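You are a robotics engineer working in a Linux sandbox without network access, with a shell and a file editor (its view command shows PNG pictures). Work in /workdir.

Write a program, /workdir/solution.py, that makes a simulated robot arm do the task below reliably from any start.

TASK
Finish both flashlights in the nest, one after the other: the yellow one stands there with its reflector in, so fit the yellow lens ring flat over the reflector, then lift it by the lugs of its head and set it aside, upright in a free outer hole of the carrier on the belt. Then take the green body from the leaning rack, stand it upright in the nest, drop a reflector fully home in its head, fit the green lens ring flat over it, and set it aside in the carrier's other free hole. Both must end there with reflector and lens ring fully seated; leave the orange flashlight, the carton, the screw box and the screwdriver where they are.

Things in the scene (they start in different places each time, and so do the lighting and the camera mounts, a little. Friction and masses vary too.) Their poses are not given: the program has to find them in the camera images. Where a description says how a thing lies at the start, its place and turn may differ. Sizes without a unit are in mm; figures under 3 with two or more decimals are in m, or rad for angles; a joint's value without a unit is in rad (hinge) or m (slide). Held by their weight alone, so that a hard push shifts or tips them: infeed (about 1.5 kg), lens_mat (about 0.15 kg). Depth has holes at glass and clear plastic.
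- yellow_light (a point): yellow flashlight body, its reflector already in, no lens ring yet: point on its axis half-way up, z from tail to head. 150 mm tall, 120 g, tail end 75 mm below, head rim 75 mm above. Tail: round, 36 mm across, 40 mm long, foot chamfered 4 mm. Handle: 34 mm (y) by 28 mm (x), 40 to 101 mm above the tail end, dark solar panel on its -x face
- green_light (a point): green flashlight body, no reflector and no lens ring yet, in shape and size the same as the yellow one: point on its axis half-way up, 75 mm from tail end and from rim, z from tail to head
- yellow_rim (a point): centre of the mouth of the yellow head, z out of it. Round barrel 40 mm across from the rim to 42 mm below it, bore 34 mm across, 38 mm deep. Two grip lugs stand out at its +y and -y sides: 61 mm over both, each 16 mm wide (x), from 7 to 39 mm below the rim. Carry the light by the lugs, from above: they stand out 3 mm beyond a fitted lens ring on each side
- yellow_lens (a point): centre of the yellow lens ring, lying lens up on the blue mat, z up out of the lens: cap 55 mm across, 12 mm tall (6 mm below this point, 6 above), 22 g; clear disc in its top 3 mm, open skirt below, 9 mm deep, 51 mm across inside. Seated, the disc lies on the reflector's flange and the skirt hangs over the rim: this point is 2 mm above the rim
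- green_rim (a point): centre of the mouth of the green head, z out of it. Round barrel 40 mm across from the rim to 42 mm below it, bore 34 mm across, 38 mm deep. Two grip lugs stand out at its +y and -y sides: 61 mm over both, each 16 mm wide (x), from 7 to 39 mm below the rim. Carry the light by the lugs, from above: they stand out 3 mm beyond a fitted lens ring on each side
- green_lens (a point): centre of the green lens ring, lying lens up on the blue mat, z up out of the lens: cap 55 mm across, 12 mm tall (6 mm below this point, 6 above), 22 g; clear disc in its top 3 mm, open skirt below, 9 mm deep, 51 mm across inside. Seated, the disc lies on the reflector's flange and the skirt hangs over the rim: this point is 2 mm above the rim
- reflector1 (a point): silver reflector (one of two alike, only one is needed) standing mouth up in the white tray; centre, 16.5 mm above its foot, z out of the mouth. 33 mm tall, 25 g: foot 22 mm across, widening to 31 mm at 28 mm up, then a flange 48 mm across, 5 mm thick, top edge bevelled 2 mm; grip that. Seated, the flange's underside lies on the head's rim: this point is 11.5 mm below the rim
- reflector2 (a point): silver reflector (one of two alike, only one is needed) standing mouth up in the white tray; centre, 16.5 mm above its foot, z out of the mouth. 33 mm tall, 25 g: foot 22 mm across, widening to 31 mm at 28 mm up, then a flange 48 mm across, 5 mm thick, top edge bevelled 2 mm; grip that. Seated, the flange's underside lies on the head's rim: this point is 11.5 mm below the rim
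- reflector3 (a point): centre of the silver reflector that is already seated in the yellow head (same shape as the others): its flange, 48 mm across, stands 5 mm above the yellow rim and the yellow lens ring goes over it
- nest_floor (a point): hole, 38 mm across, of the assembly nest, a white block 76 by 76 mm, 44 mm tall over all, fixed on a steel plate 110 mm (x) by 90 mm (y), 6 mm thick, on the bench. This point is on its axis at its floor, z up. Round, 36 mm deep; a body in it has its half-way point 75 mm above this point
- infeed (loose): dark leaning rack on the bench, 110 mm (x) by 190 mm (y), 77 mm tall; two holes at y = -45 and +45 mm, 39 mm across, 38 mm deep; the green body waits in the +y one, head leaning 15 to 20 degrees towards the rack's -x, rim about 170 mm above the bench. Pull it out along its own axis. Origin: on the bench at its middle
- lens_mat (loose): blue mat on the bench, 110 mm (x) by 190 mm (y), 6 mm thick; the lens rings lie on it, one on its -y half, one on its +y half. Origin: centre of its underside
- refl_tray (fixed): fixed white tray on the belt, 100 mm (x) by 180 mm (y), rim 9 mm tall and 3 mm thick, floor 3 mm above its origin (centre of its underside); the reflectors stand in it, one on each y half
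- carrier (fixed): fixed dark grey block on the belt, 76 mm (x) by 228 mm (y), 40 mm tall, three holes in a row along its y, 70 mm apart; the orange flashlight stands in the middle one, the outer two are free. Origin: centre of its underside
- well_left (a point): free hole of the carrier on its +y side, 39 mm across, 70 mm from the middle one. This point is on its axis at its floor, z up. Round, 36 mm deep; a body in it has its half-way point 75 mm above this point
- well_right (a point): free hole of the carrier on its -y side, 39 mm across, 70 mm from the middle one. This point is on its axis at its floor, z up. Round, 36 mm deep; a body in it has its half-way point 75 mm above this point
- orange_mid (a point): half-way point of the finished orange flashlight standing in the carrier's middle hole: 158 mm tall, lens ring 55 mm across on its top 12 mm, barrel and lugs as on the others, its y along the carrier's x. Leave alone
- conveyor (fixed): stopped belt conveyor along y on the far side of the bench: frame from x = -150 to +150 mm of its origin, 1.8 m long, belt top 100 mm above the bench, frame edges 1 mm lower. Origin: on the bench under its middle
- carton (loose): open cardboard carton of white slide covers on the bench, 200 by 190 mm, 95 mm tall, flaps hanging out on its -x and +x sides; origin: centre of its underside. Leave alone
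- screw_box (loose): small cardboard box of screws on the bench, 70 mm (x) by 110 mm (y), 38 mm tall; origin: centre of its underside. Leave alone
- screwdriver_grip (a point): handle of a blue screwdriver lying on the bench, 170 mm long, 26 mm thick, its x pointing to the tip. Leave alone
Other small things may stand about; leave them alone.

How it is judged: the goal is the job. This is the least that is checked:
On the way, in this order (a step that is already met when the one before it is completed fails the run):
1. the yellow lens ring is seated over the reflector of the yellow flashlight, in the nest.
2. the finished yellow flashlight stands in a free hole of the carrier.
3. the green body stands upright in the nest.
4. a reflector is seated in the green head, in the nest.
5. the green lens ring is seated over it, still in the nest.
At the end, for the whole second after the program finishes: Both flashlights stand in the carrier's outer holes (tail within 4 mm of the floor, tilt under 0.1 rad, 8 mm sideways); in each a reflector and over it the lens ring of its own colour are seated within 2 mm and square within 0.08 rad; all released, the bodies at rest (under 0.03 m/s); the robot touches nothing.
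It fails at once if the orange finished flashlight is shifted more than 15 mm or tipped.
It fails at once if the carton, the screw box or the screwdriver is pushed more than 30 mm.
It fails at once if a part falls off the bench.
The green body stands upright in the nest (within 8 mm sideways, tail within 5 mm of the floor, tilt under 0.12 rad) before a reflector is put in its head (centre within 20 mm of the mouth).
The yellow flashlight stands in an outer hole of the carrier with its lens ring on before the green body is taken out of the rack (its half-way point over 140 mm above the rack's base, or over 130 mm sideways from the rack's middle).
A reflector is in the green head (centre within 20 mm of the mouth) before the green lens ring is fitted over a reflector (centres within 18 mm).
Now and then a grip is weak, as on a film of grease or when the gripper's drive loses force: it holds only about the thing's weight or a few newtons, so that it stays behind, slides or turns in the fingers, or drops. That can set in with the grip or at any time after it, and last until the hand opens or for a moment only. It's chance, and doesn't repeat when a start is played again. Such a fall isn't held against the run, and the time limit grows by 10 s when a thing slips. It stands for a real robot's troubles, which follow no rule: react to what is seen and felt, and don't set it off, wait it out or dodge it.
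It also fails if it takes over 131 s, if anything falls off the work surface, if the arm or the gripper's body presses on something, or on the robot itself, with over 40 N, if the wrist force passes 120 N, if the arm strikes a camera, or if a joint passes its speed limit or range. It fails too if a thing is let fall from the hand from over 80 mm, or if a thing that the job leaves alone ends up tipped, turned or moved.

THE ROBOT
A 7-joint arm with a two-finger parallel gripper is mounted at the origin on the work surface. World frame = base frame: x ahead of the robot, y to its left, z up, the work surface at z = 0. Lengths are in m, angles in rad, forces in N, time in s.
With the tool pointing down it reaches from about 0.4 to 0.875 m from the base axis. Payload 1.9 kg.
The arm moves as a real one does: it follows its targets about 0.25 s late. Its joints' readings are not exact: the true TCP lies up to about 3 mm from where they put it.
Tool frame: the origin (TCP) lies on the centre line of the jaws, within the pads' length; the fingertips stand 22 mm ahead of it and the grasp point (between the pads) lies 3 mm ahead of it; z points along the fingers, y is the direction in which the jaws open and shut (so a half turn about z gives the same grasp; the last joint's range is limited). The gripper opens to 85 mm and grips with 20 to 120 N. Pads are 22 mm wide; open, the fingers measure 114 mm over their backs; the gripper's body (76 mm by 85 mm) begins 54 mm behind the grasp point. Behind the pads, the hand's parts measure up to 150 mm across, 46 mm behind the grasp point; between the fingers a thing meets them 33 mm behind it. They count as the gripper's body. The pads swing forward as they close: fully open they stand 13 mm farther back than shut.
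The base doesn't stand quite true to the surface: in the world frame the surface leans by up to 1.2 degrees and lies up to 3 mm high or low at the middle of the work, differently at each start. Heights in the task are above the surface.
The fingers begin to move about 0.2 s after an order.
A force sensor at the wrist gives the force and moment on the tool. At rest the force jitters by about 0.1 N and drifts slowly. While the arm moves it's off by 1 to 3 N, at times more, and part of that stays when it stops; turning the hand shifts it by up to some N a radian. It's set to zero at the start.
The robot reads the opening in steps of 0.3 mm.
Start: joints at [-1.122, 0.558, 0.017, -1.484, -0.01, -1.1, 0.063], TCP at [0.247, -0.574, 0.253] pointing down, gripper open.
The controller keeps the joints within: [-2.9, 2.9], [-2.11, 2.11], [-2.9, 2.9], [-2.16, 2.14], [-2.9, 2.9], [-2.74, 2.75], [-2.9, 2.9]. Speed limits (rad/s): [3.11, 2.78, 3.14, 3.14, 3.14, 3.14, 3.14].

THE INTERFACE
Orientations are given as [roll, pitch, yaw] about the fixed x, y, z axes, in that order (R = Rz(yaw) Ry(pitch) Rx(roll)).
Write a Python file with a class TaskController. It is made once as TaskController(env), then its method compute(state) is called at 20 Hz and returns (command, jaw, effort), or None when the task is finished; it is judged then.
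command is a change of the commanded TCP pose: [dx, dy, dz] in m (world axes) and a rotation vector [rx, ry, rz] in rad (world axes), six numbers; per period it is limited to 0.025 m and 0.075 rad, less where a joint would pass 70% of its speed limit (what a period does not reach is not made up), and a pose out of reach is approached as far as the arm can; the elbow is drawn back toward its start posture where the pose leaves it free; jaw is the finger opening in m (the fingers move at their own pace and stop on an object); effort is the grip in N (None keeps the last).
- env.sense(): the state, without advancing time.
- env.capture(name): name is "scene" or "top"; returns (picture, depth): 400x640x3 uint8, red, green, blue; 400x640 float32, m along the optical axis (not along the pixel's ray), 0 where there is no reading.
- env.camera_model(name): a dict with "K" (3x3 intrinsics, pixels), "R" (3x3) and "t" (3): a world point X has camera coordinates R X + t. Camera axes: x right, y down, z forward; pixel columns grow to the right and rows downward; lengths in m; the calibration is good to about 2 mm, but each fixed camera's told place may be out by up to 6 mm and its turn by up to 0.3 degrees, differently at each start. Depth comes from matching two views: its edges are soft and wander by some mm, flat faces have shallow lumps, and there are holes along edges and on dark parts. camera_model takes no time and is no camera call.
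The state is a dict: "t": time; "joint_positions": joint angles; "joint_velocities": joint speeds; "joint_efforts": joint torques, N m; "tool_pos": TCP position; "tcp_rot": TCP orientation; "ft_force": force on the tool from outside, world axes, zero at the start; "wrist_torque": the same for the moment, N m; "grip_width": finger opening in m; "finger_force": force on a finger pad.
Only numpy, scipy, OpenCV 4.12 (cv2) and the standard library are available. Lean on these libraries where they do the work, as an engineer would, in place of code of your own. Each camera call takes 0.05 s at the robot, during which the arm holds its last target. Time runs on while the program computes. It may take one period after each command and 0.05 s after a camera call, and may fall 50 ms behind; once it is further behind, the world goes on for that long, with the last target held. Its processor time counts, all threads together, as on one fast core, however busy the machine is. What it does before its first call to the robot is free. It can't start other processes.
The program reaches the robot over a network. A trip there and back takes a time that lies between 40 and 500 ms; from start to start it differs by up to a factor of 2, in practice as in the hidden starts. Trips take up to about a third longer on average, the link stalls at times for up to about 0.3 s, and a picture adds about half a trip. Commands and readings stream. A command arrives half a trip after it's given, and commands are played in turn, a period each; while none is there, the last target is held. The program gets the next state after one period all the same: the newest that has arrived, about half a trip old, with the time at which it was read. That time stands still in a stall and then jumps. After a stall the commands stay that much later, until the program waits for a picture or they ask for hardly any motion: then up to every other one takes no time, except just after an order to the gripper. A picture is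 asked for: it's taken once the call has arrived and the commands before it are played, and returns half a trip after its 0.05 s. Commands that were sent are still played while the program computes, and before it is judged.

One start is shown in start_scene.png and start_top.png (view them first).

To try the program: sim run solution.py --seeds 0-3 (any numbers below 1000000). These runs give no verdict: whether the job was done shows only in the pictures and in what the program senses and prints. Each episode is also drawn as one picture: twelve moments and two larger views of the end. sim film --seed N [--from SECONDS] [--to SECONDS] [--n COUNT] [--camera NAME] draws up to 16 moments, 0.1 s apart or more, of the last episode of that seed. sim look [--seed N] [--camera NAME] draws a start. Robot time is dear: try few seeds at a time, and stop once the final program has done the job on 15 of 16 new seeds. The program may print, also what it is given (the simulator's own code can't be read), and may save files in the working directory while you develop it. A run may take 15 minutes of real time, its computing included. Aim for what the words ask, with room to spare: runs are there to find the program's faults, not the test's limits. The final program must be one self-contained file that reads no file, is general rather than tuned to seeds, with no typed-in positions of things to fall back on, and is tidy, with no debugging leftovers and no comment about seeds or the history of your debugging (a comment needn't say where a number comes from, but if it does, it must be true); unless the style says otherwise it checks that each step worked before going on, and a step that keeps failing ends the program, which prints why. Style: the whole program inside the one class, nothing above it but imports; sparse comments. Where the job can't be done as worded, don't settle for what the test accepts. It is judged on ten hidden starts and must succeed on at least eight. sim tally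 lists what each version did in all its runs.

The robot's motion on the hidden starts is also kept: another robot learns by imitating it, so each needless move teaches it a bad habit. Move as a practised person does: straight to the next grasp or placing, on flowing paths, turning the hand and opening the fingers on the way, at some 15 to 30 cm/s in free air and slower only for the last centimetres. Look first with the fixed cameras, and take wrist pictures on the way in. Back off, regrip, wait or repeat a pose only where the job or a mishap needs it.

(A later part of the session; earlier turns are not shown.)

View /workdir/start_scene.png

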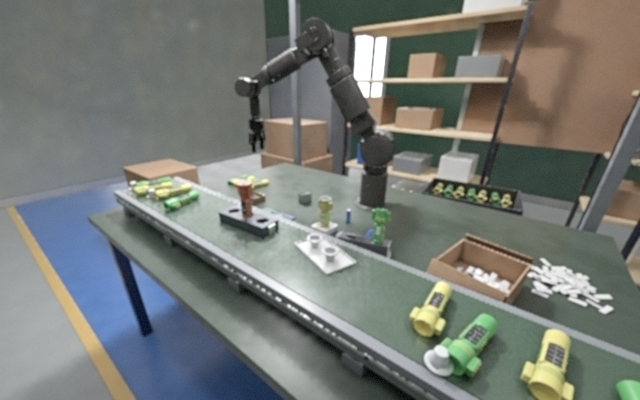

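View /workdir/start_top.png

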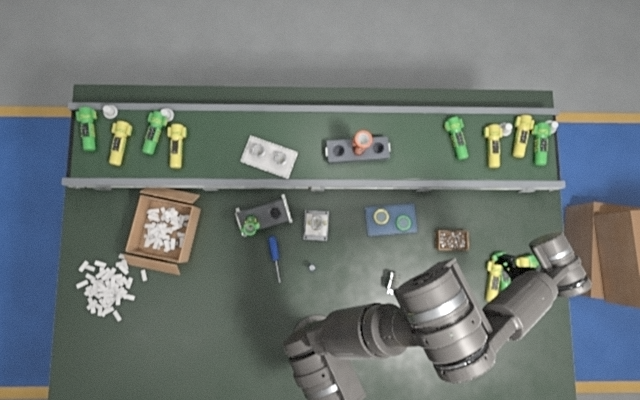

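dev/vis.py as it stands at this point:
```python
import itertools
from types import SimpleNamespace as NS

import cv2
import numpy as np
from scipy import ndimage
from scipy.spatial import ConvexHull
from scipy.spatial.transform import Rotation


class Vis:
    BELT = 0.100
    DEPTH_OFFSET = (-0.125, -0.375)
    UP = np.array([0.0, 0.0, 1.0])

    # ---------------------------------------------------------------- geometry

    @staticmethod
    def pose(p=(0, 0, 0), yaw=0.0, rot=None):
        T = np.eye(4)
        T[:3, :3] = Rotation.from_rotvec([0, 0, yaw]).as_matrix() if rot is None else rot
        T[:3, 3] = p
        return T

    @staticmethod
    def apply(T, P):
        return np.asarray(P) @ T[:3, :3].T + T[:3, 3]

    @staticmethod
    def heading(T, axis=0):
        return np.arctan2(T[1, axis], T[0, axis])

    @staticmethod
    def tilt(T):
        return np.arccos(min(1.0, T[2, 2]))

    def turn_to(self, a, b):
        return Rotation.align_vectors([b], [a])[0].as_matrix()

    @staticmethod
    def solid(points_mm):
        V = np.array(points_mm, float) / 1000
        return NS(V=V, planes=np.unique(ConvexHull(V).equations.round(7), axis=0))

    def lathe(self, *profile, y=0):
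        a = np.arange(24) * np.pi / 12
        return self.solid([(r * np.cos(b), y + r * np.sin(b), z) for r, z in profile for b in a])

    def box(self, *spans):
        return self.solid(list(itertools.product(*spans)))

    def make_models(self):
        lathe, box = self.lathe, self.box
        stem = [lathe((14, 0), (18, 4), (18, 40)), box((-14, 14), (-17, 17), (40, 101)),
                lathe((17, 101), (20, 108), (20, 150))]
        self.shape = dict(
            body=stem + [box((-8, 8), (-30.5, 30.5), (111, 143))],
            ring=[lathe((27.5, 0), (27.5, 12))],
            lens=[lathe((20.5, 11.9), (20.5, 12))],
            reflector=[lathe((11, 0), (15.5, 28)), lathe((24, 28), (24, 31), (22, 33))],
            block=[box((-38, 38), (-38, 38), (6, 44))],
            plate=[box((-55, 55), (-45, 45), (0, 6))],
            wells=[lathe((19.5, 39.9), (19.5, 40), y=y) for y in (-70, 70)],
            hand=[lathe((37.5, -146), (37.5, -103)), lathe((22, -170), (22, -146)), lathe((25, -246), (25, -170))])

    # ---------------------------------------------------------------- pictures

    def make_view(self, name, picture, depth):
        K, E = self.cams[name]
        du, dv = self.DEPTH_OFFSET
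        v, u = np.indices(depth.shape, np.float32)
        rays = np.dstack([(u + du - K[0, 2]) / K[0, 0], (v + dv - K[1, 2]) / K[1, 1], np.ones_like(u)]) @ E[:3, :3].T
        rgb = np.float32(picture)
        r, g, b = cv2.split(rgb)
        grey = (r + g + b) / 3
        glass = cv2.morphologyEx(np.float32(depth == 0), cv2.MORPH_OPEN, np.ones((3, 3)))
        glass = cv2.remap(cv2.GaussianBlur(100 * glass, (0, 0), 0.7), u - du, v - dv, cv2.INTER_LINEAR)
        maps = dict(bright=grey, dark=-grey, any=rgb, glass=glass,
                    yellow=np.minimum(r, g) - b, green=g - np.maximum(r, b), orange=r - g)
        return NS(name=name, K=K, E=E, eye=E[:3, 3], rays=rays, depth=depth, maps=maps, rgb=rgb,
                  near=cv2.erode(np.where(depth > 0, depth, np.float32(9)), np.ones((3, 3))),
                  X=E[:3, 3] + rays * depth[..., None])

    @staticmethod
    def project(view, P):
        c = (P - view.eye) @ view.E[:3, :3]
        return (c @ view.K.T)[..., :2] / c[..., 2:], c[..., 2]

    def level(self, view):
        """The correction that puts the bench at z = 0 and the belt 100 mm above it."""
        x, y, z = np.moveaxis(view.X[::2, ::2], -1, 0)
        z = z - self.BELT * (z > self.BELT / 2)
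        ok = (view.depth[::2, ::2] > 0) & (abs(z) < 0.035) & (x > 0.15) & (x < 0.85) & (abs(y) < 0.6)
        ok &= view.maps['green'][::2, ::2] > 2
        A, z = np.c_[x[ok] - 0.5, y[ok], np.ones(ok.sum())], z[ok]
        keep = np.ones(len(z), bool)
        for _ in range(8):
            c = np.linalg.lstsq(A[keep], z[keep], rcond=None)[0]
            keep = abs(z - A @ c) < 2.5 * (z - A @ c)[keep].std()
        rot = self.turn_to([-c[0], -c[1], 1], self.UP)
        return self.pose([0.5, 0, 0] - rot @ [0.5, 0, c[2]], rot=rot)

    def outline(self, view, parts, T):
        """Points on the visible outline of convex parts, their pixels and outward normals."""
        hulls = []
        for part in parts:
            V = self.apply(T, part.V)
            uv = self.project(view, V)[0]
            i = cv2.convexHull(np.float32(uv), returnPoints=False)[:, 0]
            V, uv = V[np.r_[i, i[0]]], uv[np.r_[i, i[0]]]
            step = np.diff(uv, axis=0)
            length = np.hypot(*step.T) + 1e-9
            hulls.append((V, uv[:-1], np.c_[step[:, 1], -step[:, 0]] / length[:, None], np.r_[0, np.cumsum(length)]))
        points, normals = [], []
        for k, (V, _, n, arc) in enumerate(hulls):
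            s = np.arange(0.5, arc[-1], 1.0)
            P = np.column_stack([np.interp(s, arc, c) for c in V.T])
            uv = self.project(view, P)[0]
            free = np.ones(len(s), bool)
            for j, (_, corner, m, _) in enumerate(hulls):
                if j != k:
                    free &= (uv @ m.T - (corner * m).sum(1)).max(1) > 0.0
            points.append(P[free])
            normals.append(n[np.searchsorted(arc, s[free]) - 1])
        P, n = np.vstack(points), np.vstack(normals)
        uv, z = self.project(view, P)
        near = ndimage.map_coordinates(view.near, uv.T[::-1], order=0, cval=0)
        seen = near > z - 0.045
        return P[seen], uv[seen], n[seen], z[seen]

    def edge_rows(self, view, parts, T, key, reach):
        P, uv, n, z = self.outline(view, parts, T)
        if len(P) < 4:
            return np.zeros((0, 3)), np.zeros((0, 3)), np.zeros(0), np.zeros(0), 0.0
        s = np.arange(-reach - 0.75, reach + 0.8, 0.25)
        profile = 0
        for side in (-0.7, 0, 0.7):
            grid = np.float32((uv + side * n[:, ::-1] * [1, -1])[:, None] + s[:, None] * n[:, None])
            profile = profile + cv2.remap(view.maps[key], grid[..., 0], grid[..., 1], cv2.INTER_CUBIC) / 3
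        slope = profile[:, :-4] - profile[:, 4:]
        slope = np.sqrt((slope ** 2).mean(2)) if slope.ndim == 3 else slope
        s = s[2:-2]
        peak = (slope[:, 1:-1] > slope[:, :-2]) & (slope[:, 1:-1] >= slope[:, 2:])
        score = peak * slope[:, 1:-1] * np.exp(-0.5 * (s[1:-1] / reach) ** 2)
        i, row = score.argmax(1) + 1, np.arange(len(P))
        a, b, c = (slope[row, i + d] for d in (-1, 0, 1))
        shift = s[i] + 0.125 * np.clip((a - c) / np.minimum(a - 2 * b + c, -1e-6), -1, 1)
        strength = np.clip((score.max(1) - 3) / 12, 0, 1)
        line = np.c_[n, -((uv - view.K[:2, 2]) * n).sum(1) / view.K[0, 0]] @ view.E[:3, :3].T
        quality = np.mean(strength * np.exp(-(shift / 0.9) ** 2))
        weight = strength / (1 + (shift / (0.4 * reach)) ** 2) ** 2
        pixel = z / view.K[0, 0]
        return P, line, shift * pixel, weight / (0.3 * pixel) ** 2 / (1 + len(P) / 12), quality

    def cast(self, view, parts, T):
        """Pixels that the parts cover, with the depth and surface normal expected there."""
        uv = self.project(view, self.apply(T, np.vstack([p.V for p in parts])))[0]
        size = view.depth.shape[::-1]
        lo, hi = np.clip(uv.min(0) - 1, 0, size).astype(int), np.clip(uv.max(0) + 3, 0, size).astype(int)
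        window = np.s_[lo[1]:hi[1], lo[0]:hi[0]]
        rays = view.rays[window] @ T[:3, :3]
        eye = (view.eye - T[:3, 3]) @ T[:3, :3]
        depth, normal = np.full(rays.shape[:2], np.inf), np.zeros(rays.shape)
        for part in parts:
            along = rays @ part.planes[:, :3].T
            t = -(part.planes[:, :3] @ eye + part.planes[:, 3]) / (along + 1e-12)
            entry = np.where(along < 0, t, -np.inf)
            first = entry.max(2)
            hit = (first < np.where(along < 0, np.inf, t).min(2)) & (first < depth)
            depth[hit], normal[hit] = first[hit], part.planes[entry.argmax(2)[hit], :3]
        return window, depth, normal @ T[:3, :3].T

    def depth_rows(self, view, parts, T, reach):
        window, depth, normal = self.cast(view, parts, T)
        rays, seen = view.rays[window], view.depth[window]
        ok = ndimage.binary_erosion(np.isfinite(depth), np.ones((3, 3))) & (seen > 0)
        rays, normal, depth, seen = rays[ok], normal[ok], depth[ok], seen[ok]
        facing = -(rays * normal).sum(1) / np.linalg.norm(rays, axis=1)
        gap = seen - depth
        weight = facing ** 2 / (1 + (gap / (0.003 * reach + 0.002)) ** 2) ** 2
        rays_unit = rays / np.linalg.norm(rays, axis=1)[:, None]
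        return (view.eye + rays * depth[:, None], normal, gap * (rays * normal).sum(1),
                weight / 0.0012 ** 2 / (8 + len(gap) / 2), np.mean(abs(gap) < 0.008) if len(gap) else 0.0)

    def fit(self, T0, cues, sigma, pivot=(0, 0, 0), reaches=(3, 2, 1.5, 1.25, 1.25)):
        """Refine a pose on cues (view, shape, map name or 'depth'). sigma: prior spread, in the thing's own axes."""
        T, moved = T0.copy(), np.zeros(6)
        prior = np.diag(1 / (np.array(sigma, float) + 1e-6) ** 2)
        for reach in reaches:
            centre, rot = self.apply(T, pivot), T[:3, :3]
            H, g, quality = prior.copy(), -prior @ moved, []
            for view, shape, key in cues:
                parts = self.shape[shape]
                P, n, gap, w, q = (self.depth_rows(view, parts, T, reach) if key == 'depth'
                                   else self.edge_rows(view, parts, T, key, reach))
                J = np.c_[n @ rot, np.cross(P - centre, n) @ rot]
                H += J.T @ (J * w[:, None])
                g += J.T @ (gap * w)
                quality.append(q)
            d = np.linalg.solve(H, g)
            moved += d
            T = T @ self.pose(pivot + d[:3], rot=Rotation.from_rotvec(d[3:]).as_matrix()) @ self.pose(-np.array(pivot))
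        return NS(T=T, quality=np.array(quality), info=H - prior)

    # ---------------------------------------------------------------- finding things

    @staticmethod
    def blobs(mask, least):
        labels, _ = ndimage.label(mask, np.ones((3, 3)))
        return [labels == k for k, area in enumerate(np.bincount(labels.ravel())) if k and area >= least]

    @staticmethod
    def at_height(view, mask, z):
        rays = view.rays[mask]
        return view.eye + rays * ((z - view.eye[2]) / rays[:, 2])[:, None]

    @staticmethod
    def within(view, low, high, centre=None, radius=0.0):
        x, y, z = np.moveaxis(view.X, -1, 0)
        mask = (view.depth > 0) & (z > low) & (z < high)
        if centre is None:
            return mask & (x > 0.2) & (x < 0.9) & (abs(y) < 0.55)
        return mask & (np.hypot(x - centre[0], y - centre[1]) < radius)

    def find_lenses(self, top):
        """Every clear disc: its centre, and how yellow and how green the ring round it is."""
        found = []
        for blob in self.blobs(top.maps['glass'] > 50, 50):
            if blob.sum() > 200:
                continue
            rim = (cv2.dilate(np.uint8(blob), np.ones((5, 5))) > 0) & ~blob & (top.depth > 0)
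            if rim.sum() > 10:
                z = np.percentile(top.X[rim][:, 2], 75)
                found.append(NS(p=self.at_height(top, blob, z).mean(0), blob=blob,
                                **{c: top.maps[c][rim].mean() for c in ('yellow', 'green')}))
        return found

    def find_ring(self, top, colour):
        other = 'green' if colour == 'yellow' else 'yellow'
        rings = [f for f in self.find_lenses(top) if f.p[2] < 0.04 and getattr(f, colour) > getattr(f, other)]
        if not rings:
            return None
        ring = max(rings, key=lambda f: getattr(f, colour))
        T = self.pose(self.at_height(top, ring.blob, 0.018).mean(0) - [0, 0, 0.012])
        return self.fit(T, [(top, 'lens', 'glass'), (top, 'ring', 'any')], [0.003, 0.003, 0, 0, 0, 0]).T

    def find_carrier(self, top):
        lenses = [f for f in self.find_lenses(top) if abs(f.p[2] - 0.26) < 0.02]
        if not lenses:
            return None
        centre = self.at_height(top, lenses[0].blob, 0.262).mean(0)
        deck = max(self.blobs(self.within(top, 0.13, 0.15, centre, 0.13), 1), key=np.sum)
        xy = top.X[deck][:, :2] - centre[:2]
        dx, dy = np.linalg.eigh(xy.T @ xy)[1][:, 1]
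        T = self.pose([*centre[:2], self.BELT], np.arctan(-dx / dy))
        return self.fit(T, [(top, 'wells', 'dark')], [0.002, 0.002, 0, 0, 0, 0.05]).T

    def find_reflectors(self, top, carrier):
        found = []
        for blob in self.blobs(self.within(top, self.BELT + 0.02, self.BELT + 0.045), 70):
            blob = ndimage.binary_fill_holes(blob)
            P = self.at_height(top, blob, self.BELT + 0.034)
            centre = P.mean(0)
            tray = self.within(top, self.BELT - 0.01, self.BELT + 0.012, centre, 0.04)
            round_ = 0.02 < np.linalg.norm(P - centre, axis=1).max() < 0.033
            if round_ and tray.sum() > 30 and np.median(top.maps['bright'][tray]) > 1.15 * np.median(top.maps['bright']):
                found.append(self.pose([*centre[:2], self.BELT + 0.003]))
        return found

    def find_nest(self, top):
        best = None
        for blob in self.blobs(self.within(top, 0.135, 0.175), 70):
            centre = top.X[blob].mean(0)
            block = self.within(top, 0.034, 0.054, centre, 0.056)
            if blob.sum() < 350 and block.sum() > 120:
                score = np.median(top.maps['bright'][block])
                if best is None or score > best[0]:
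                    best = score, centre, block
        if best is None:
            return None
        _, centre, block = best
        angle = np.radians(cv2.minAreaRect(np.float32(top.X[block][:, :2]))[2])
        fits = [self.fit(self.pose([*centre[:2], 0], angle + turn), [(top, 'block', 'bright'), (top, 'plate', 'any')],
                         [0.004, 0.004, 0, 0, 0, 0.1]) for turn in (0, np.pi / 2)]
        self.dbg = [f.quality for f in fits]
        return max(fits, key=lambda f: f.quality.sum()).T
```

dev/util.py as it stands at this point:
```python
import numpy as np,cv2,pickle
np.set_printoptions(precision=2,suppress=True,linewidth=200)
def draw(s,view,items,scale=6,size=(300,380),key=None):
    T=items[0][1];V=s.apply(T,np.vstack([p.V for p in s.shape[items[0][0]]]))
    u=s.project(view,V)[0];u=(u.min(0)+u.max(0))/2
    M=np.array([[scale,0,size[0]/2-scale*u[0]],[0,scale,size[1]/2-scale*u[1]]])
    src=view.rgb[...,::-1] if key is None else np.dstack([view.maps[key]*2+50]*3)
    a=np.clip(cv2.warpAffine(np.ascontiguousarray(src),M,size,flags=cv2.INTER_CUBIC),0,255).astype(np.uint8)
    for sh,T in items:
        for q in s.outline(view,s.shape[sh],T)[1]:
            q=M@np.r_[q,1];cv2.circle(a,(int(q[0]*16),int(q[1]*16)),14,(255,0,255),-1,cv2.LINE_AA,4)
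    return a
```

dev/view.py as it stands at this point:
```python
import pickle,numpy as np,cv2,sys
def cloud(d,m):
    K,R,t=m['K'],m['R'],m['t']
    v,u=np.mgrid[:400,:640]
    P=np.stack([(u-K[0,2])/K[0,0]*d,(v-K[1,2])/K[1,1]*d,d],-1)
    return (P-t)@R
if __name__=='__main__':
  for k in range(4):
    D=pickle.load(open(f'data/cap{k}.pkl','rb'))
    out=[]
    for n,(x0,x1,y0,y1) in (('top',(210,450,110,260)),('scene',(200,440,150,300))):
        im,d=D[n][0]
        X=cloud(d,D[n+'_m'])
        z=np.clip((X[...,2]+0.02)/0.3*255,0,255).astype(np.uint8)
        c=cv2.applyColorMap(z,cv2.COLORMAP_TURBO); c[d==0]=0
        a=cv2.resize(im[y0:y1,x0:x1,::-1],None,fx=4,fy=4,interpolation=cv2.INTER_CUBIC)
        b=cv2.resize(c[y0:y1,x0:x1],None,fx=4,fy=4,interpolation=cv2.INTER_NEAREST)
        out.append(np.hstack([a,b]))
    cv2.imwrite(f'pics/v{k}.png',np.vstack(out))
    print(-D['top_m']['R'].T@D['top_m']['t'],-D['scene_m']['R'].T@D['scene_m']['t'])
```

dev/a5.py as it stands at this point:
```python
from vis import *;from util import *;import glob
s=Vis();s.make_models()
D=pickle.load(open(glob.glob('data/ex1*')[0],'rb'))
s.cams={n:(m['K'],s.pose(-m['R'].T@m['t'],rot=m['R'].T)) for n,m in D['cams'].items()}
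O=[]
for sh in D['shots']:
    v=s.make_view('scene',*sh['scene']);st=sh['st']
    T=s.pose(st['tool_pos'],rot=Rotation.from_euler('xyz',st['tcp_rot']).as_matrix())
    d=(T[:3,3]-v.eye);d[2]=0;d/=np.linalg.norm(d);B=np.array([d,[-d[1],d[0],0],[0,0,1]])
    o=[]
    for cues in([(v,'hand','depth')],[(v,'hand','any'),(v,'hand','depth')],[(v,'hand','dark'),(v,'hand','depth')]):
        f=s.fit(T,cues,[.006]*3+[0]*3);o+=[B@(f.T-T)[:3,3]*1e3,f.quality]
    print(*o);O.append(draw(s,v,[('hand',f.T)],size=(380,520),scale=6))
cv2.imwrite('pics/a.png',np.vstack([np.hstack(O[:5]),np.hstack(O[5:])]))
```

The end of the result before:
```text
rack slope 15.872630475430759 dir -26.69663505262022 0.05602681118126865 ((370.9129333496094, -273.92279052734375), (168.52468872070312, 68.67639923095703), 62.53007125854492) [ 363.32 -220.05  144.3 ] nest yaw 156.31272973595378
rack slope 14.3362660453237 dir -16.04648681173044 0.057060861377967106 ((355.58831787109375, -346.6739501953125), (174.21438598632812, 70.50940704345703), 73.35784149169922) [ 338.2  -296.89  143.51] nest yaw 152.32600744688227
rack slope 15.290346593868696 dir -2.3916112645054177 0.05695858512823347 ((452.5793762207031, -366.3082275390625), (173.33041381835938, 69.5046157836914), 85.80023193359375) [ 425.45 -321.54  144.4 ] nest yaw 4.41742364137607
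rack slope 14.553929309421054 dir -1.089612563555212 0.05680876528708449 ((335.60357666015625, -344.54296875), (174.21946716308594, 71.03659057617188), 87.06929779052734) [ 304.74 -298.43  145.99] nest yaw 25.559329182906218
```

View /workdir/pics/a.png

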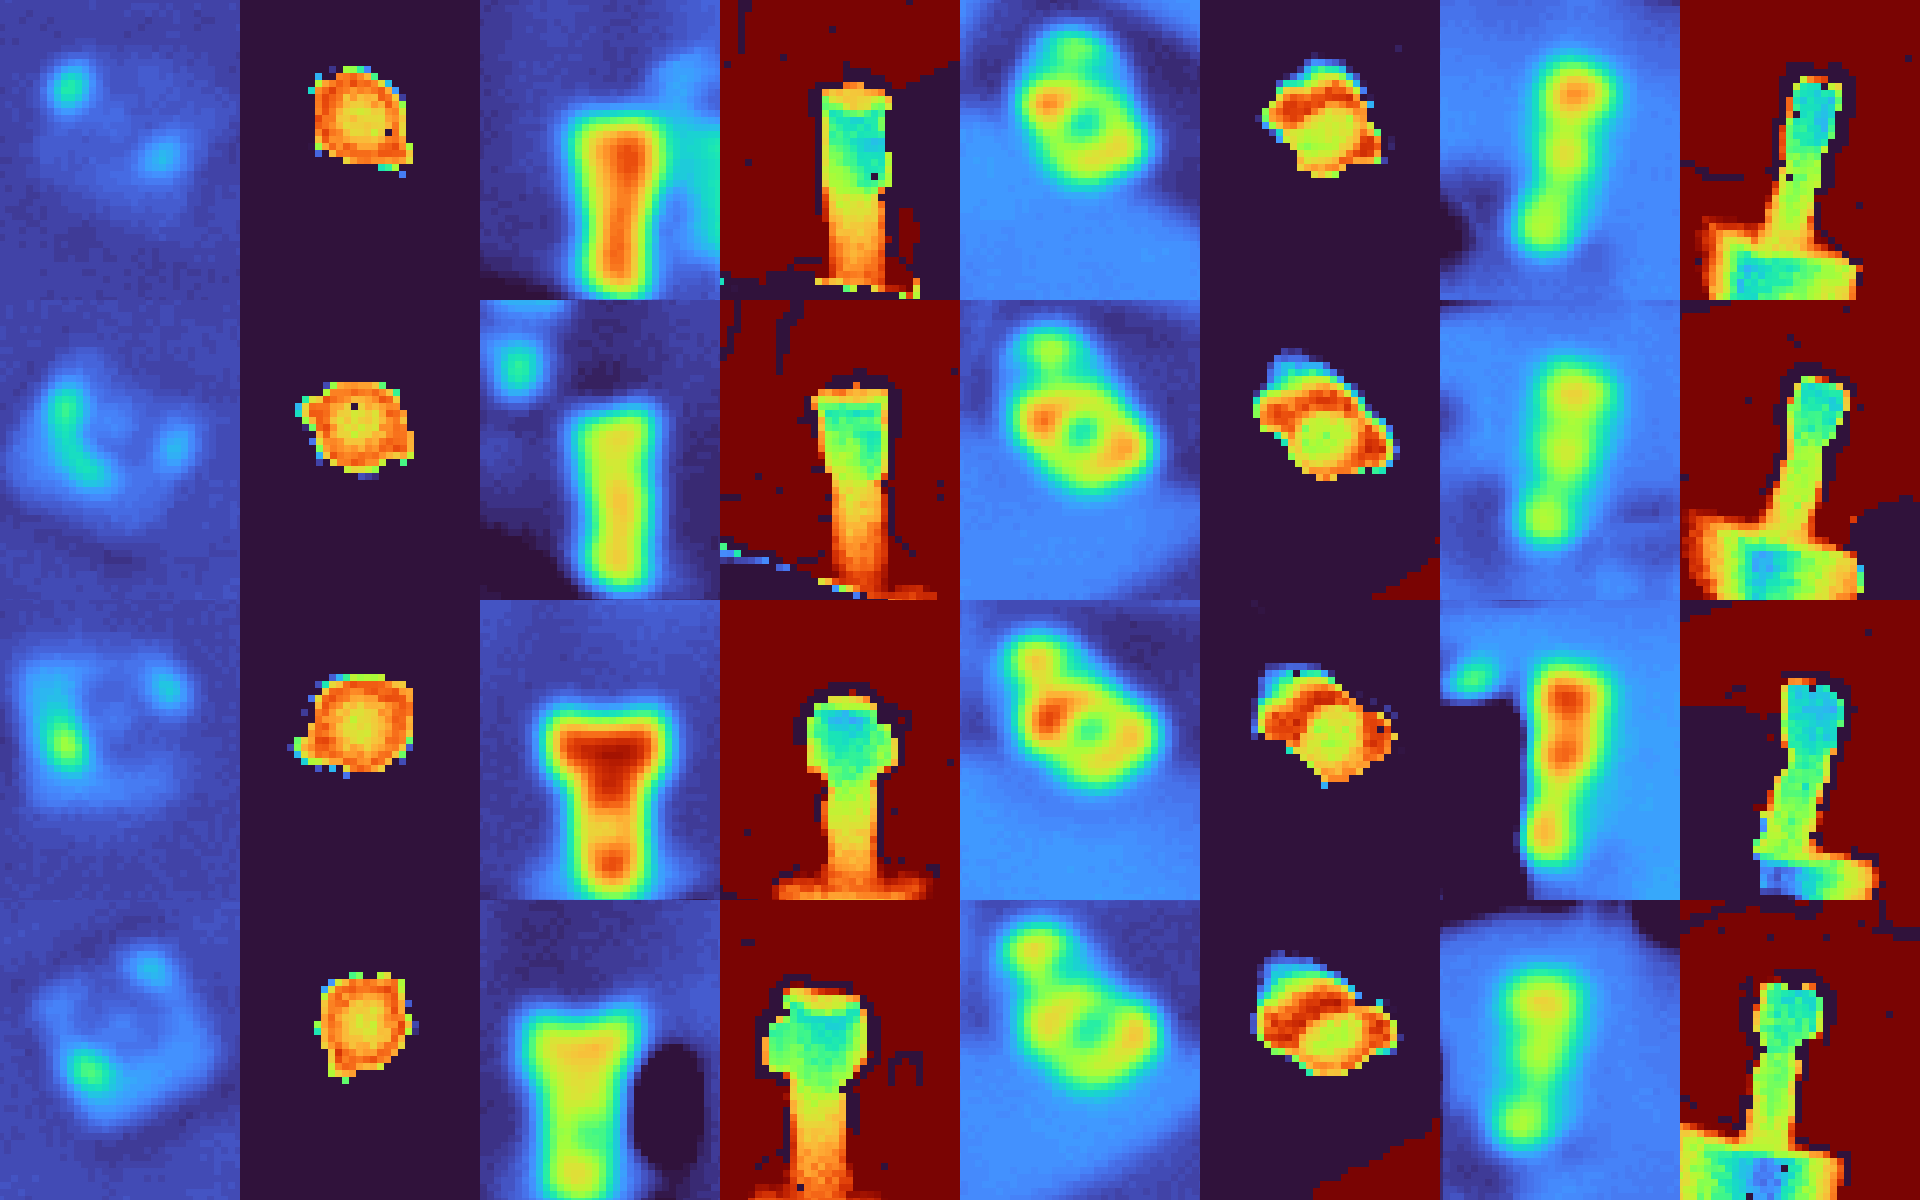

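```bash
cd /workdir; python3 - <<'E'
s=open('dev/vis.py').read()
a=s.index("    def make_models");b=s.index("    # ---------------------------------------------------------------- pictures")
s=s[:a]+'''    def make_models(self):
        lathe, box = self.lathe, self.box
        body = [lathe((14, 0), (18, 4), (18, 40)), box((-14, 14), (-17, 17), (40, 101)),
                lathe((17, 101), (20, 108), (20, 150)), box((-8, 8), (-30.5, 30.5), (111, 143))]
        flange = lathe((24, 150), (24, 153), (22, 155))
        self.shape = dict(
            body=body, standing=body, hanging=body, loaded=body + [flange], flange=[flange],
            finished=body + [lathe((27.5, 146), (27.5, 158))],
            ring=[lathe((27.5, 0), (27.5, 12))],
            lens=[lathe((20, 9), (20, 12))],
            reflector=[lathe((11, 0), (15.5, 28)), lathe((24, 28), (24, 31), (22, 33))],
            block=[box((-38, 38), (-38, 38), (6, 44))],
            plate=[box((-55, 55), (-45, 45), (0, 6))],
            wells=[lathe((19.5, 39.9), (19.5, 40), y=y) for y in (-70, 70)],
            hand=[lathe((37.5, -146), (37.5, -103)), lathe((22, -170), (22, -146)), lathe((25, -246), (25, -170))])
        self.in_sight = dict(standing=(0.046, 1), loaded=(0.046, 1), finished=(0.046, 1), hanging=(-1, 0.11))

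    def shows(self, shape, T, P):
        low, high = self.in_sight.get(shape, (-1, 1))
        along = (P - T[:3, 3]) @ T[:3, 2]
        return (along > low) & (along < high)

'''+s[b:]
s=s.replace("def outline(self, view, parts, T):","def outline(self, view, shape, T):").replace("""        hulls = []
        for part in parts:""","""        hulls = []
        for part in self.shape[shape]:""").replace("seen = near > z - 0.045","seen = (near > z - 0.045) & self.shows(shape, T, P)")
s=s.replace("def edge_rows(self, view, parts,","def edge_rows(self, view, shape,").replace("self.outline(view, parts, T)","self.outline(view, shape, T)")
s=s.replace("def depth_rows(self, view, parts,","def depth_rows(self, view, shape,").replace("self.cast(view, parts, T)","self.cast(view, self.shape[shape], T)")
s=s.replace("""        rays, normal, depth, seen = rays[ok]""","""        ok[ok] = self.shows(shape, T, view.eye + rays[ok] * depth[ok, None]) & (seen[ok] > depth[ok] - 0.04)
        rays, normal, depth, seen = rays[ok]""").replace("        rays_unit = rays / np.linalg.norm(rays, axis=1)[:, None]\n","")
s=s.replace("                parts = self.shape[shape]\n","").replace("self.depth_rows(view, parts,","self.depth_rows(view, shape,").replace("self.edge_rows(view, parts,","self.edge_rows(view, shape,")
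s=s.replace("[(top, 'lens', 'glass'), (top, 'ring', 'any')]","[(top, 'lens', 'glass')]")
s+='''
    def coverage(self, view, parts, T, corner, size):
        canvas = np.zeros((4 * size, 4 * size), np.uint8)
        for part in parts:
            uv = (self.project(view, self.apply(T, part.V))[0] - corner) * 4 + 1.5
            cv2.fillConvexPoly(canvas, cv2.convexHull(np.int32(uv * 16)), 255, shift=4)
        return cv2.resize(np.float32(canvas) / 255, (size, size), interpolation=cv2.INTER_AREA)

    def turn_lugs(self, views, T, colour, turns, loaded):
        """Turn a body about its axis until its lugs match the colour and the relief that the cameras see."""
        cost, size = np.zeros(len(turns)), 28
        self.dbg = []
        for view in views:
            corner = np.int32(self.project(view, self.apply(T, [0, 0, 0.132]))[0].round()) - size // 2
            window = np.s_[corner[1]:corner[1] + size, corner[0]:corner[0] + size]
            local = self.apply(np.linalg.inv(T), view.X[window])
            read = view.depth[window] > 0
            head = read & (local[..., 2] > 0.085) & (np.hypot(local[..., 0], local[..., 1]) < 0.05)
            clear = ~ndimage.binary_dilation(read & ~head & (local[..., 2] > 0.17), iterations=2)
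            cap = self.coverage(view, self.shape['flange'] if loaded else [], T, corner, size)
            errors = []
            for turn in turns:
                parts, turned = self.shape['body'], T @ self.pose(yaw=turn)
                upper = np.maximum(self.coverage(view, parts[2:], turned, corner, size), cap)
                paint = np.clip(self.coverage(view, parts, turned, corner, size) - cap, 0, 1)
                A = np.column_stack([cv2.GaussianBlur(m, (0, 0), 1.7)[clear] for m in (paint, cap, cap * 0 + 1)])
                seen = view.maps[colour][window][clear]
                errors.append([np.sum((A @ np.linalg.lstsq(A, seen, rcond=None)[0] - seen) ** 2),
                               np.sum((upper - head)[read & clear] ** 2)])
            errors = np.log(np.array(errors) + 1)
            self.dbg += list(np.degrees(turns[errors.argmin(0)]))
            cost += errors.sum(1)
        return T @ self.pose(yaw=turns[cost.argmin()])

    def find_green(self, top):
        for blob in self.blobs(self.within(top, 0.1, 0.19) & (top.maps['green'] > 22), 50):
            centre = top.X[blob].mean(0)
            rack = self.blobs(self.within(top, 0.04, 0.085, centre, 0.17), 400)
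            if not rack or centre[2] < 0.13:
                continue
            rack = ndimage.binary_erosion(max(rack, key=np.sum), iterations=2) & (top.maps['green'] < 10)
            A = np.c_[top.X[rack][:, :2] - centre[:2], np.ones(rack.sum())]
            slope = self.robust_solve(A, top.X[rack][:, 2])
            if 0.15 < np.hypot(*slope[:2]) < 0.4:
                rot = Rotation.from_euler('ZY', [np.arctan2(slope[1], slope[0]), -np.radians(18)]).as_matrix()
                return self.pose([*centre[:2], 0.145] - 0.132 * rot[:, 2], rot=rot)
        return None

    @staticmethod
    def robust_solve(A, b):
        keep = np.ones(len(b), bool)
        for _ in range(8):
            x = np.linalg.lstsq(A[keep], b[keep], rcond=None)[0]
            keep = abs(b - A @ x) < 2.5 * (b - A @ x)[keep].std()
        return x

    def register(self, scene, anchors, reaches):
        """The shift and turn in the bench plane that make the scene camera agree with the top one."""
        H, g = np.diag([0.02, 0.02, 0.005]) ** 2, np.zeros(3)
        H = np.linalg.inv(H)
        self.dbg = []
        for T, cues in anchors:
            f = self.fit(T, [(scene, *cue) for cue in cues], [0.01, 0.01, 0, 0, 0, 0], reaches=reaches)
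            if f.quality.max() < 0.5:
                continue
            info = T[:2, :2] @ f.info[:2, :2] @ T[:2, :2].T
            W = np.linalg.inv(np.linalg.inv(info + np.eye(2)) + 0.0007 ** 2 * np.eye(2))
            J = np.array([[1, 0, -T[1, 3]], [0, 1, T[0, 3] - 0.5]])
            H += J.T @ W @ J
            g += J.T @ W @ (T - f.T)[:2, 3]
            self.dbg.append((cues[0][0], (f.T - T)[:2, 3] * 1e3, f.quality))
        x, y, turn = np.linalg.solve(H, g)
        return self.pose([0.5 + x, y, 0], turn) @ self.pose([-0.5, 0, 0])
'''
open('dev/vis.py','w').write(s)
u=open('dev/util.py').read().replace("s.outline(view,s.shape[sh],T)","s.outline(view,sh,T)");open('dev/util.py','w').write(u)
E
cat > dev/a9.py <<'E'
from vis import *;from util import *;import glob,time
s=Vis();s.make_models();rows=[]
for k in range(4):
  D=pickle.load(open(f'data/cap{k}.pkl','rb'))
  for fr in range(2):
    t0=time.time();print('------',k)
    s.cams={n:(D[n+'_m']['K'],s.pose(-D[n+'_m']['R'].T@D[n+'_m']['t'],rot=D[n+'_m']['R'].T)) for n in('top','scene')}
    V={}
    for n in s.cams:
        K,E=s.cams[n];s.cams[n]=(K,s.level(s.make_view(n,*D[n][fr]))@E);V[n]=s.make_view(n,*D[n][fr])
    top,sc=V['top'],V['scene']
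    ry,rg,car,nest=s.find_ring(top,'yellow'),s.find_ring(top,'green'),s.find_carrier(top),s.find_nest(top)
    turns=np.radians(np.arange(-90,90,5))
    Y=s.turn_lugs([top],s.pose(nest[:3,3]+[0,0,.008]),'yellow',turns,True)
    O=car@s.pose([0,0,.004],np.pi/2)
    for it in range(3):
        an=[(O,[('finished','depth')]+[('finished','any'),('finished','orange')]*(it>0)),(Y,[('loaded','depth')]+[('loaded','any')]*(it>0))]+[(T,[('lens','glass')]) for T in(ry,rg,car@s.pose([0,0,.15]))]*(it>0)
        C=s.register(sc,an,(4,3,2,2) if it==0 else (2,1.5,1.25))
        K,E=s.cams['scene'];s.cams['scene']=K,C@E;sc=s.make_view('scene',*D['scene'][fr])
        print(' reg',(s.apply(C,[.5,0,0])-[.5,0,0])*1e3,round(s.heading(C)*1e3,1),*(s.dbg if it==2 else []))
    Y=s.turn_lugs([top,sc],s.pose(nest[:3,3]+[0,0,.008]),'yellow',turns,True);print('yaw',np.array(s.dbg),np.degrees(s.heading(Y)))
    for nm,T,sh in(('Y',Y,'loaded'),('O',O,'finished')):
        d=(T[:3,3]-sc.eye);d[2]=0;d/=np.linalg.norm(d);B=np.array([d,[-d[1],d[0],0]])
        print(nm,*[(key,B@(s.fit(T,[(sc,sh,key)],[.003,.003,0,0,0,0],reaches=(2,1.5,1.5)).T-T)[:3,3]*1e3) for key in('depth','any','yellow' if nm=='Y' else 'orange')])
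    G0=s.find_green(top);G=G0
    sig=[.006,.006,.003,.025,.03,.15]
    for keys in(('green',),('any',),('green','any')):
        cues=[(v,'standing',key) for v in(top,sc) for key in keys]+[(sc,'standing','depth')]
        f=s.fit(G0,cues,sig,pivot=(0,0,.13));G=f.T
        print(keys,s.apply(G,[0,0,.15])*1e3,Rotation.from_matrix(G0[:3,:3].T@G[:3,:3]).as_rotvec(degrees=True),f.quality)
    G2=s.turn_lugs([top,sc],G,'green',turns,False);print('gyaw',np.array(s.dbg),np.degrees(s.heading(np.linalg.inv(G)@G2)),time.time()-t0)
  rows.append(np.hstack([draw(s,top,[('loaded',Y)]),draw(s,sc,[('loaded',Y)]),draw(s,sc,[('finished',O)],scale=4.5),draw(s,top,[('standing',G)],scale=9),draw(s,sc,[('standing',G)],scale=9)]))
cv2.imwrite('pics/a.png',np.vstack(rows))
E
python3 dev/a9.py
```

View /workdir/pics/a.png

```text
------ 0
 reg [10.11 -2.85  0.  ] -1.3
 reg [0.94 0.56 0.  ] 3.1
 reg [0.4  0.06 0.  ] 1.4 ('finished', array([-1.21,  0.3 ]), array([0.83, 0.62, 0.24])) ('loaded', array([0.83, 0.37]), array([0.81, 0.8 ])) ('lens', array([2.84, 0.41]), array([0.93])) ('lens', array([0.11, 0.16]), array([0.83])) ('lens', array([-2.04, -1.84]), array([0.86]))
yaw [-35. -40. -45. -30.] -40.0
Y ('depth', array([-1.45,  0.5 ])) ('any', array([0.4 , 0.03])) ('yellow', array([-0.19, -0.49]))
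O ('depth', array([ 0.15, -1.03])) ('any', array([ 0.96, -0.99])) ('orange', array([ 0.38, -0.93]))
('green',) [ 359.54 -216.34  163.87] [ 0.2  -0.14 -3.45] [0.21 0.18 0.9 ]
('any',) [ 355.16 -217.88  165.66] [ 0.5  -2.85 -4.46] [0.79 0.69 0.85]
('green', 'any') [ 354.99 -217.61  167.55] [ 0.72 -2.53 -4.59] [0.26 0.78 0.21 0.75 0.87]
gyaw [ 10.  10. -20. -50.] 10.000000000000005 1.81551194190979
------ 0
 reg [10.27 -2.73  0.  ] -1.1
 reg [0.69 0.32 0.  ] 2.2
 reg [0.34 0.06 0.  ] 1.1 ('finished', array([-0.99,  0.37]), array([0.84, 0.64, 0.27])) ('loaded', array([0.59, 0.09]), array([0.81, 0.78])) ('lens', array([3.06, 0.54]), array([0.86])) ('lens', array([ 0.12, -0.03]), array([0.82])) ('lens', array([-2.3 , -1.68]), array([0.76]))
yaw [-30. -40. -45. -75.] -35.0
Y ('depth', array([-1.38,  0.33])) ('any', array([0.97, 0.42])) ('yellow', array([0.09, 1.09]))
O ('depth', array([ 0.17, -0.9 ])) ('any', array([ 0.53, -0.87])) ('orange', array([ 0.54, -0.81]))
('green',) [ 358.74 -218.33  163.39] [ 0.28 -0.31 -1.6 ] [0.21 0.19 0.81]
('any',) [ 354.88 -218.03  165.06] [ 0.24 -2.3  -4.19] [0.82 0.62 0.77]
('green', 'any') [ 355.02 -217.94  165.91] [ 0.09 -2.18 -4.42] [0.25 0.8  0.21 0.65 0.78]
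gyaw [ 10.   5. -20. -50.] 5.0000000000000036 1.7572271823883057
------ 1
 reg [10.84  0.44  0.  ] -0.5
 reg [0.09 0.93 0.  ] 1.9
 reg [0.12 0.29 0.  ] 1.1 ('finished', array([0.17, 0.09]), array([0.85, 0.63, 0.2 ])) ('loaded', array([ 0.28, -0.98]), array([0.85, 0.62])) ('lens', array([1.54, 1.28]), array([0.89])) ('lens', array([-0.2,  0.6]), array([0.93])) ('lens', array([-1.25, -2.43]), array([0.77]))
yaw [-20. -20. -35. -25.] -19.999999999999996
Y ('depth', array([-0.62, -0.51])) ('any', array([2.2 , 0.92])) ('yellow', array([0.11, 0.15]))
O ('depth', array([-0.1 , -0.85])) ('any', array([-0.31, -0.32])) ('orange', array([-0.05, -0.13]))
('green',) [ 331.89 -295.34  162.98] [ 0.57  0.23 -8.52] [0.25 0.13 0.83]
('any',) [ 334.   -293.73  162.11] [-0.21  0.11 -1.66] [0.5  0.51 0.82]
('green', 'any') [ 331.16 -295.1   162.37] [ 0.03 -0.62 -2.43] [0.17 0.44 0.1  0.52 0.87]
gyaw [  0.   0. -30.  -5.] -1.1838087171476957e-15 1.4442996978759766
------ 1
 reg [10.46  0.43  0.  ] -0.6
 reg [0.76 0.72 0.  ] 1.9
 reg [0.27 0.23 0.  ] 1.5 ('finished', array([0.39, 0.25]), array([0.84, 0.63, 0.2 ])) ('loaded', array([ 0.2, -0.4]), array([0.87, 0.63])) ('lens', array([1.79, 1.13]), array([0.76])) ('lens', array([0.09, 0.48]), array([0.93])) ('lens', array([-1.82, -2.88]), array([0.65]))
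yaw [-20. -25. -35. -65.] -19.999999999999996
Y ('depth', array([-0.95, -0.2 ])) ('any', array([1.69, 0.64])) ('yellow', array([0.12, 0.49]))
O ('depth', array([-0.4, -0.6])) ('any', array([-0.61, -0.17])) ('orange', array([0.26, 0.16]))
('green',) [ 328.87 -294.91  163.  ] [ 0.1  -0.43 -3.64] [0.27 0.11 0.79]
('any',) [ 329.66 -295.37  164.44] [-0.08 -1.01 -3.45] [0.58 0.54 0.84]
('green', 'any') [ 328.55 -295.36  164.76] [ 0.07 -1.39 -4.23] [0.28 0.62 0.13 0.55 0.84]
gyaw [  5.  -5. -30. -60.] -8.842802255812063e-16 1.2284741401672363
------ 2
 reg [ 0.78 -4.91  0.  ] -0.0
 reg [1.64 1.92 0.  ] 0.9
 reg [0.37 0.23 0.  ] 0.3 ('finished', array([0.71, 1.42]), array([0.81, 0.36, 0.24])) ('loaded', array([1.89, 0.92]), array([0.85, 0.76])) ('lens', array([-4.87, -3.62]), array([0.67]))
yaw [30. 30. 25.  0.] 29.999999999999996
Y ('depth', array([-2.12,  0.27])) ('any', array([0.59, 0.4 ])) ('yellow', array([-1.2 , -0.24]))
O ('depth', array([-1.78, -0.69])) ('any', array([ 0.54, -0.63])) ('orange', array([0.19, 0.66]))
('green',) [ 418.38 -322.31  163.08] [-0.03 -0.61 -4.  ] [0.23 0.2  0.83]
('any',) [ 414.23 -323.76  164.43] [-0.01 -1.26 -1.32] [0.83 0.65 0.77]
('green', 'any') [ 414.39 -322.96  166.32] [-0.33 -1.37 -1.88] [0.31 0.81 0.24 0.7  0.76]
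gyaw [  5.   0. -40. -15.] -2.6035619191639444e-16 1.4342398643493652
------ 2
 reg [ 0.73 -5.11  0.  ] 0.3
 reg [1.15 1.76 0.  ] 0.6
 reg [-0.15  0.5   0.  ] 1.6 ('finished', array([0.66, 0.75]), array([0.8 , 0.34, 0.26])) ('loaded', array([1.84, 0.75]), array([0.86, 0.75])) ('lens', array([-3.5 , -4.19]), array([0.55]))
yaw [30. 30. 30. 15.] 29.999999999999996
Y ('depth', array([-1.94, -0.01])) ('any', array([0.27, 0.24])) ('yellow', array([-0.58, -0.36]))
O ('depth', array([-1.54, -0.83])) ('any', array([ 0.73, -0.74])) ('orange', array([0.45, 0.99]))
('green',) [ 419.1  -322.93  163.24] [ 0.05 -0.25 -5.79] [0.18 0.22 0.85]
('any',) [ 414.13 -323.5   164.76] [-0.01 -1.19 -0.6 ] [0.87 0.64 0.85]
('green', 'any') [ 414.1  -323.25  165.74] [-0.14 -1.43 -1.13] [0.3  0.86 0.22 0.68 0.88]
gyaw [  5.  -5. -40.  -5.] 1.7957018665633211e-16 1.2635002136230469
------ 3
 reg [-1.88  7.76  0.  ] -0.3
 reg [-1.05  1.6   0.  ] 8.8
 reg [-0.3   0.56  0.  ] 1.0 ('finished', array([1.14, 0.61]), array([0.79, 0.39, 0.13])) ('loaded', array([-0.51, -1.6 ]), array([0.83, 0.57])) ('lens', array([-0.17,  0.19]), array([0.97])) ('lens', array([1.49, 1.76]), array([0.86])) ('lens', array([-1.13, -4.63]), array([0.6]))
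yaw [55. 55. 55. 55.] 55.0
Y ('depth', array([0.4 , 0.24])) ('any', array([2.59, 0.81])) ('yellow', array([ 0.1 , -0.49]))
O ('depth', array([-1.32, -0.29])) ('any', array([0.28, 0.68])) ('orange', array([-0.38,  0.29]))
('green',) [ 297.25 -300.27  162.16] [-0.14 -0.22 -3.25] [0.17 0.06 0.81]
('any',) [ 294.53 -301.34  161.55] [-0.26 -1.21 -1.29] [0.7  0.29 0.74]
('green', 'any') [ 294.58 -301.28  161.54] [-0.3  -1.19 -1.56] [0.2  0.7  0.05 0.3  0.74]
gyaw [  0.   0. -50. -85.] -3.1781894846754584e-16 1.4025356769561768
------ 3
 reg [-1.58  7.31  0.  ] 0.2
 reg [-1.19  1.28  0.  ] 8.2
 reg [-0.1   0.86  0.  ] 2.1 ('finished', array([-0.1 ,  0.26]), array([0.81, 0.36, 0.13])) ('loaded', array([-0.23, -1.69]), array([0.82, 0.54])) ('lens', array([ 0.17, -0.28]), array([0.92])) ('lens', array([1.65, 1.06]), array([0.87])) ('lens', array([-0.56, -4.89]), array([0.61]))
yaw [55. 55. 60. 25.] 55.0
Y ('depth', array([0.3 , 0.29])) ('any', array([2.57, 1.09])) ('yellow', array([-0.16, -0.64]))
O ('depth', array([-1.25,  0.02])) ('any', array([ 0.66, -0.47])) ('orange', array([0.05, 0.5 ]))
('green',) [ 298.59 -301.29  162.63] [-0.02 -0.2  -4.05] [0.15 0.06 0.84]
('any',) [ 296.38 -300.3   161.14] [-0.61 -1.65 -0.17] [0.58 0.33 0.79]
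('green', 'any') [ 295.54 -300.92  161.64] [-0.44 -1.61 -1.04] [0.17 0.63 0.06 0.32 0.77]
gyaw [  5.   0. -50. -90.] 1.8497698122611766e-16 0.838526725769043
```

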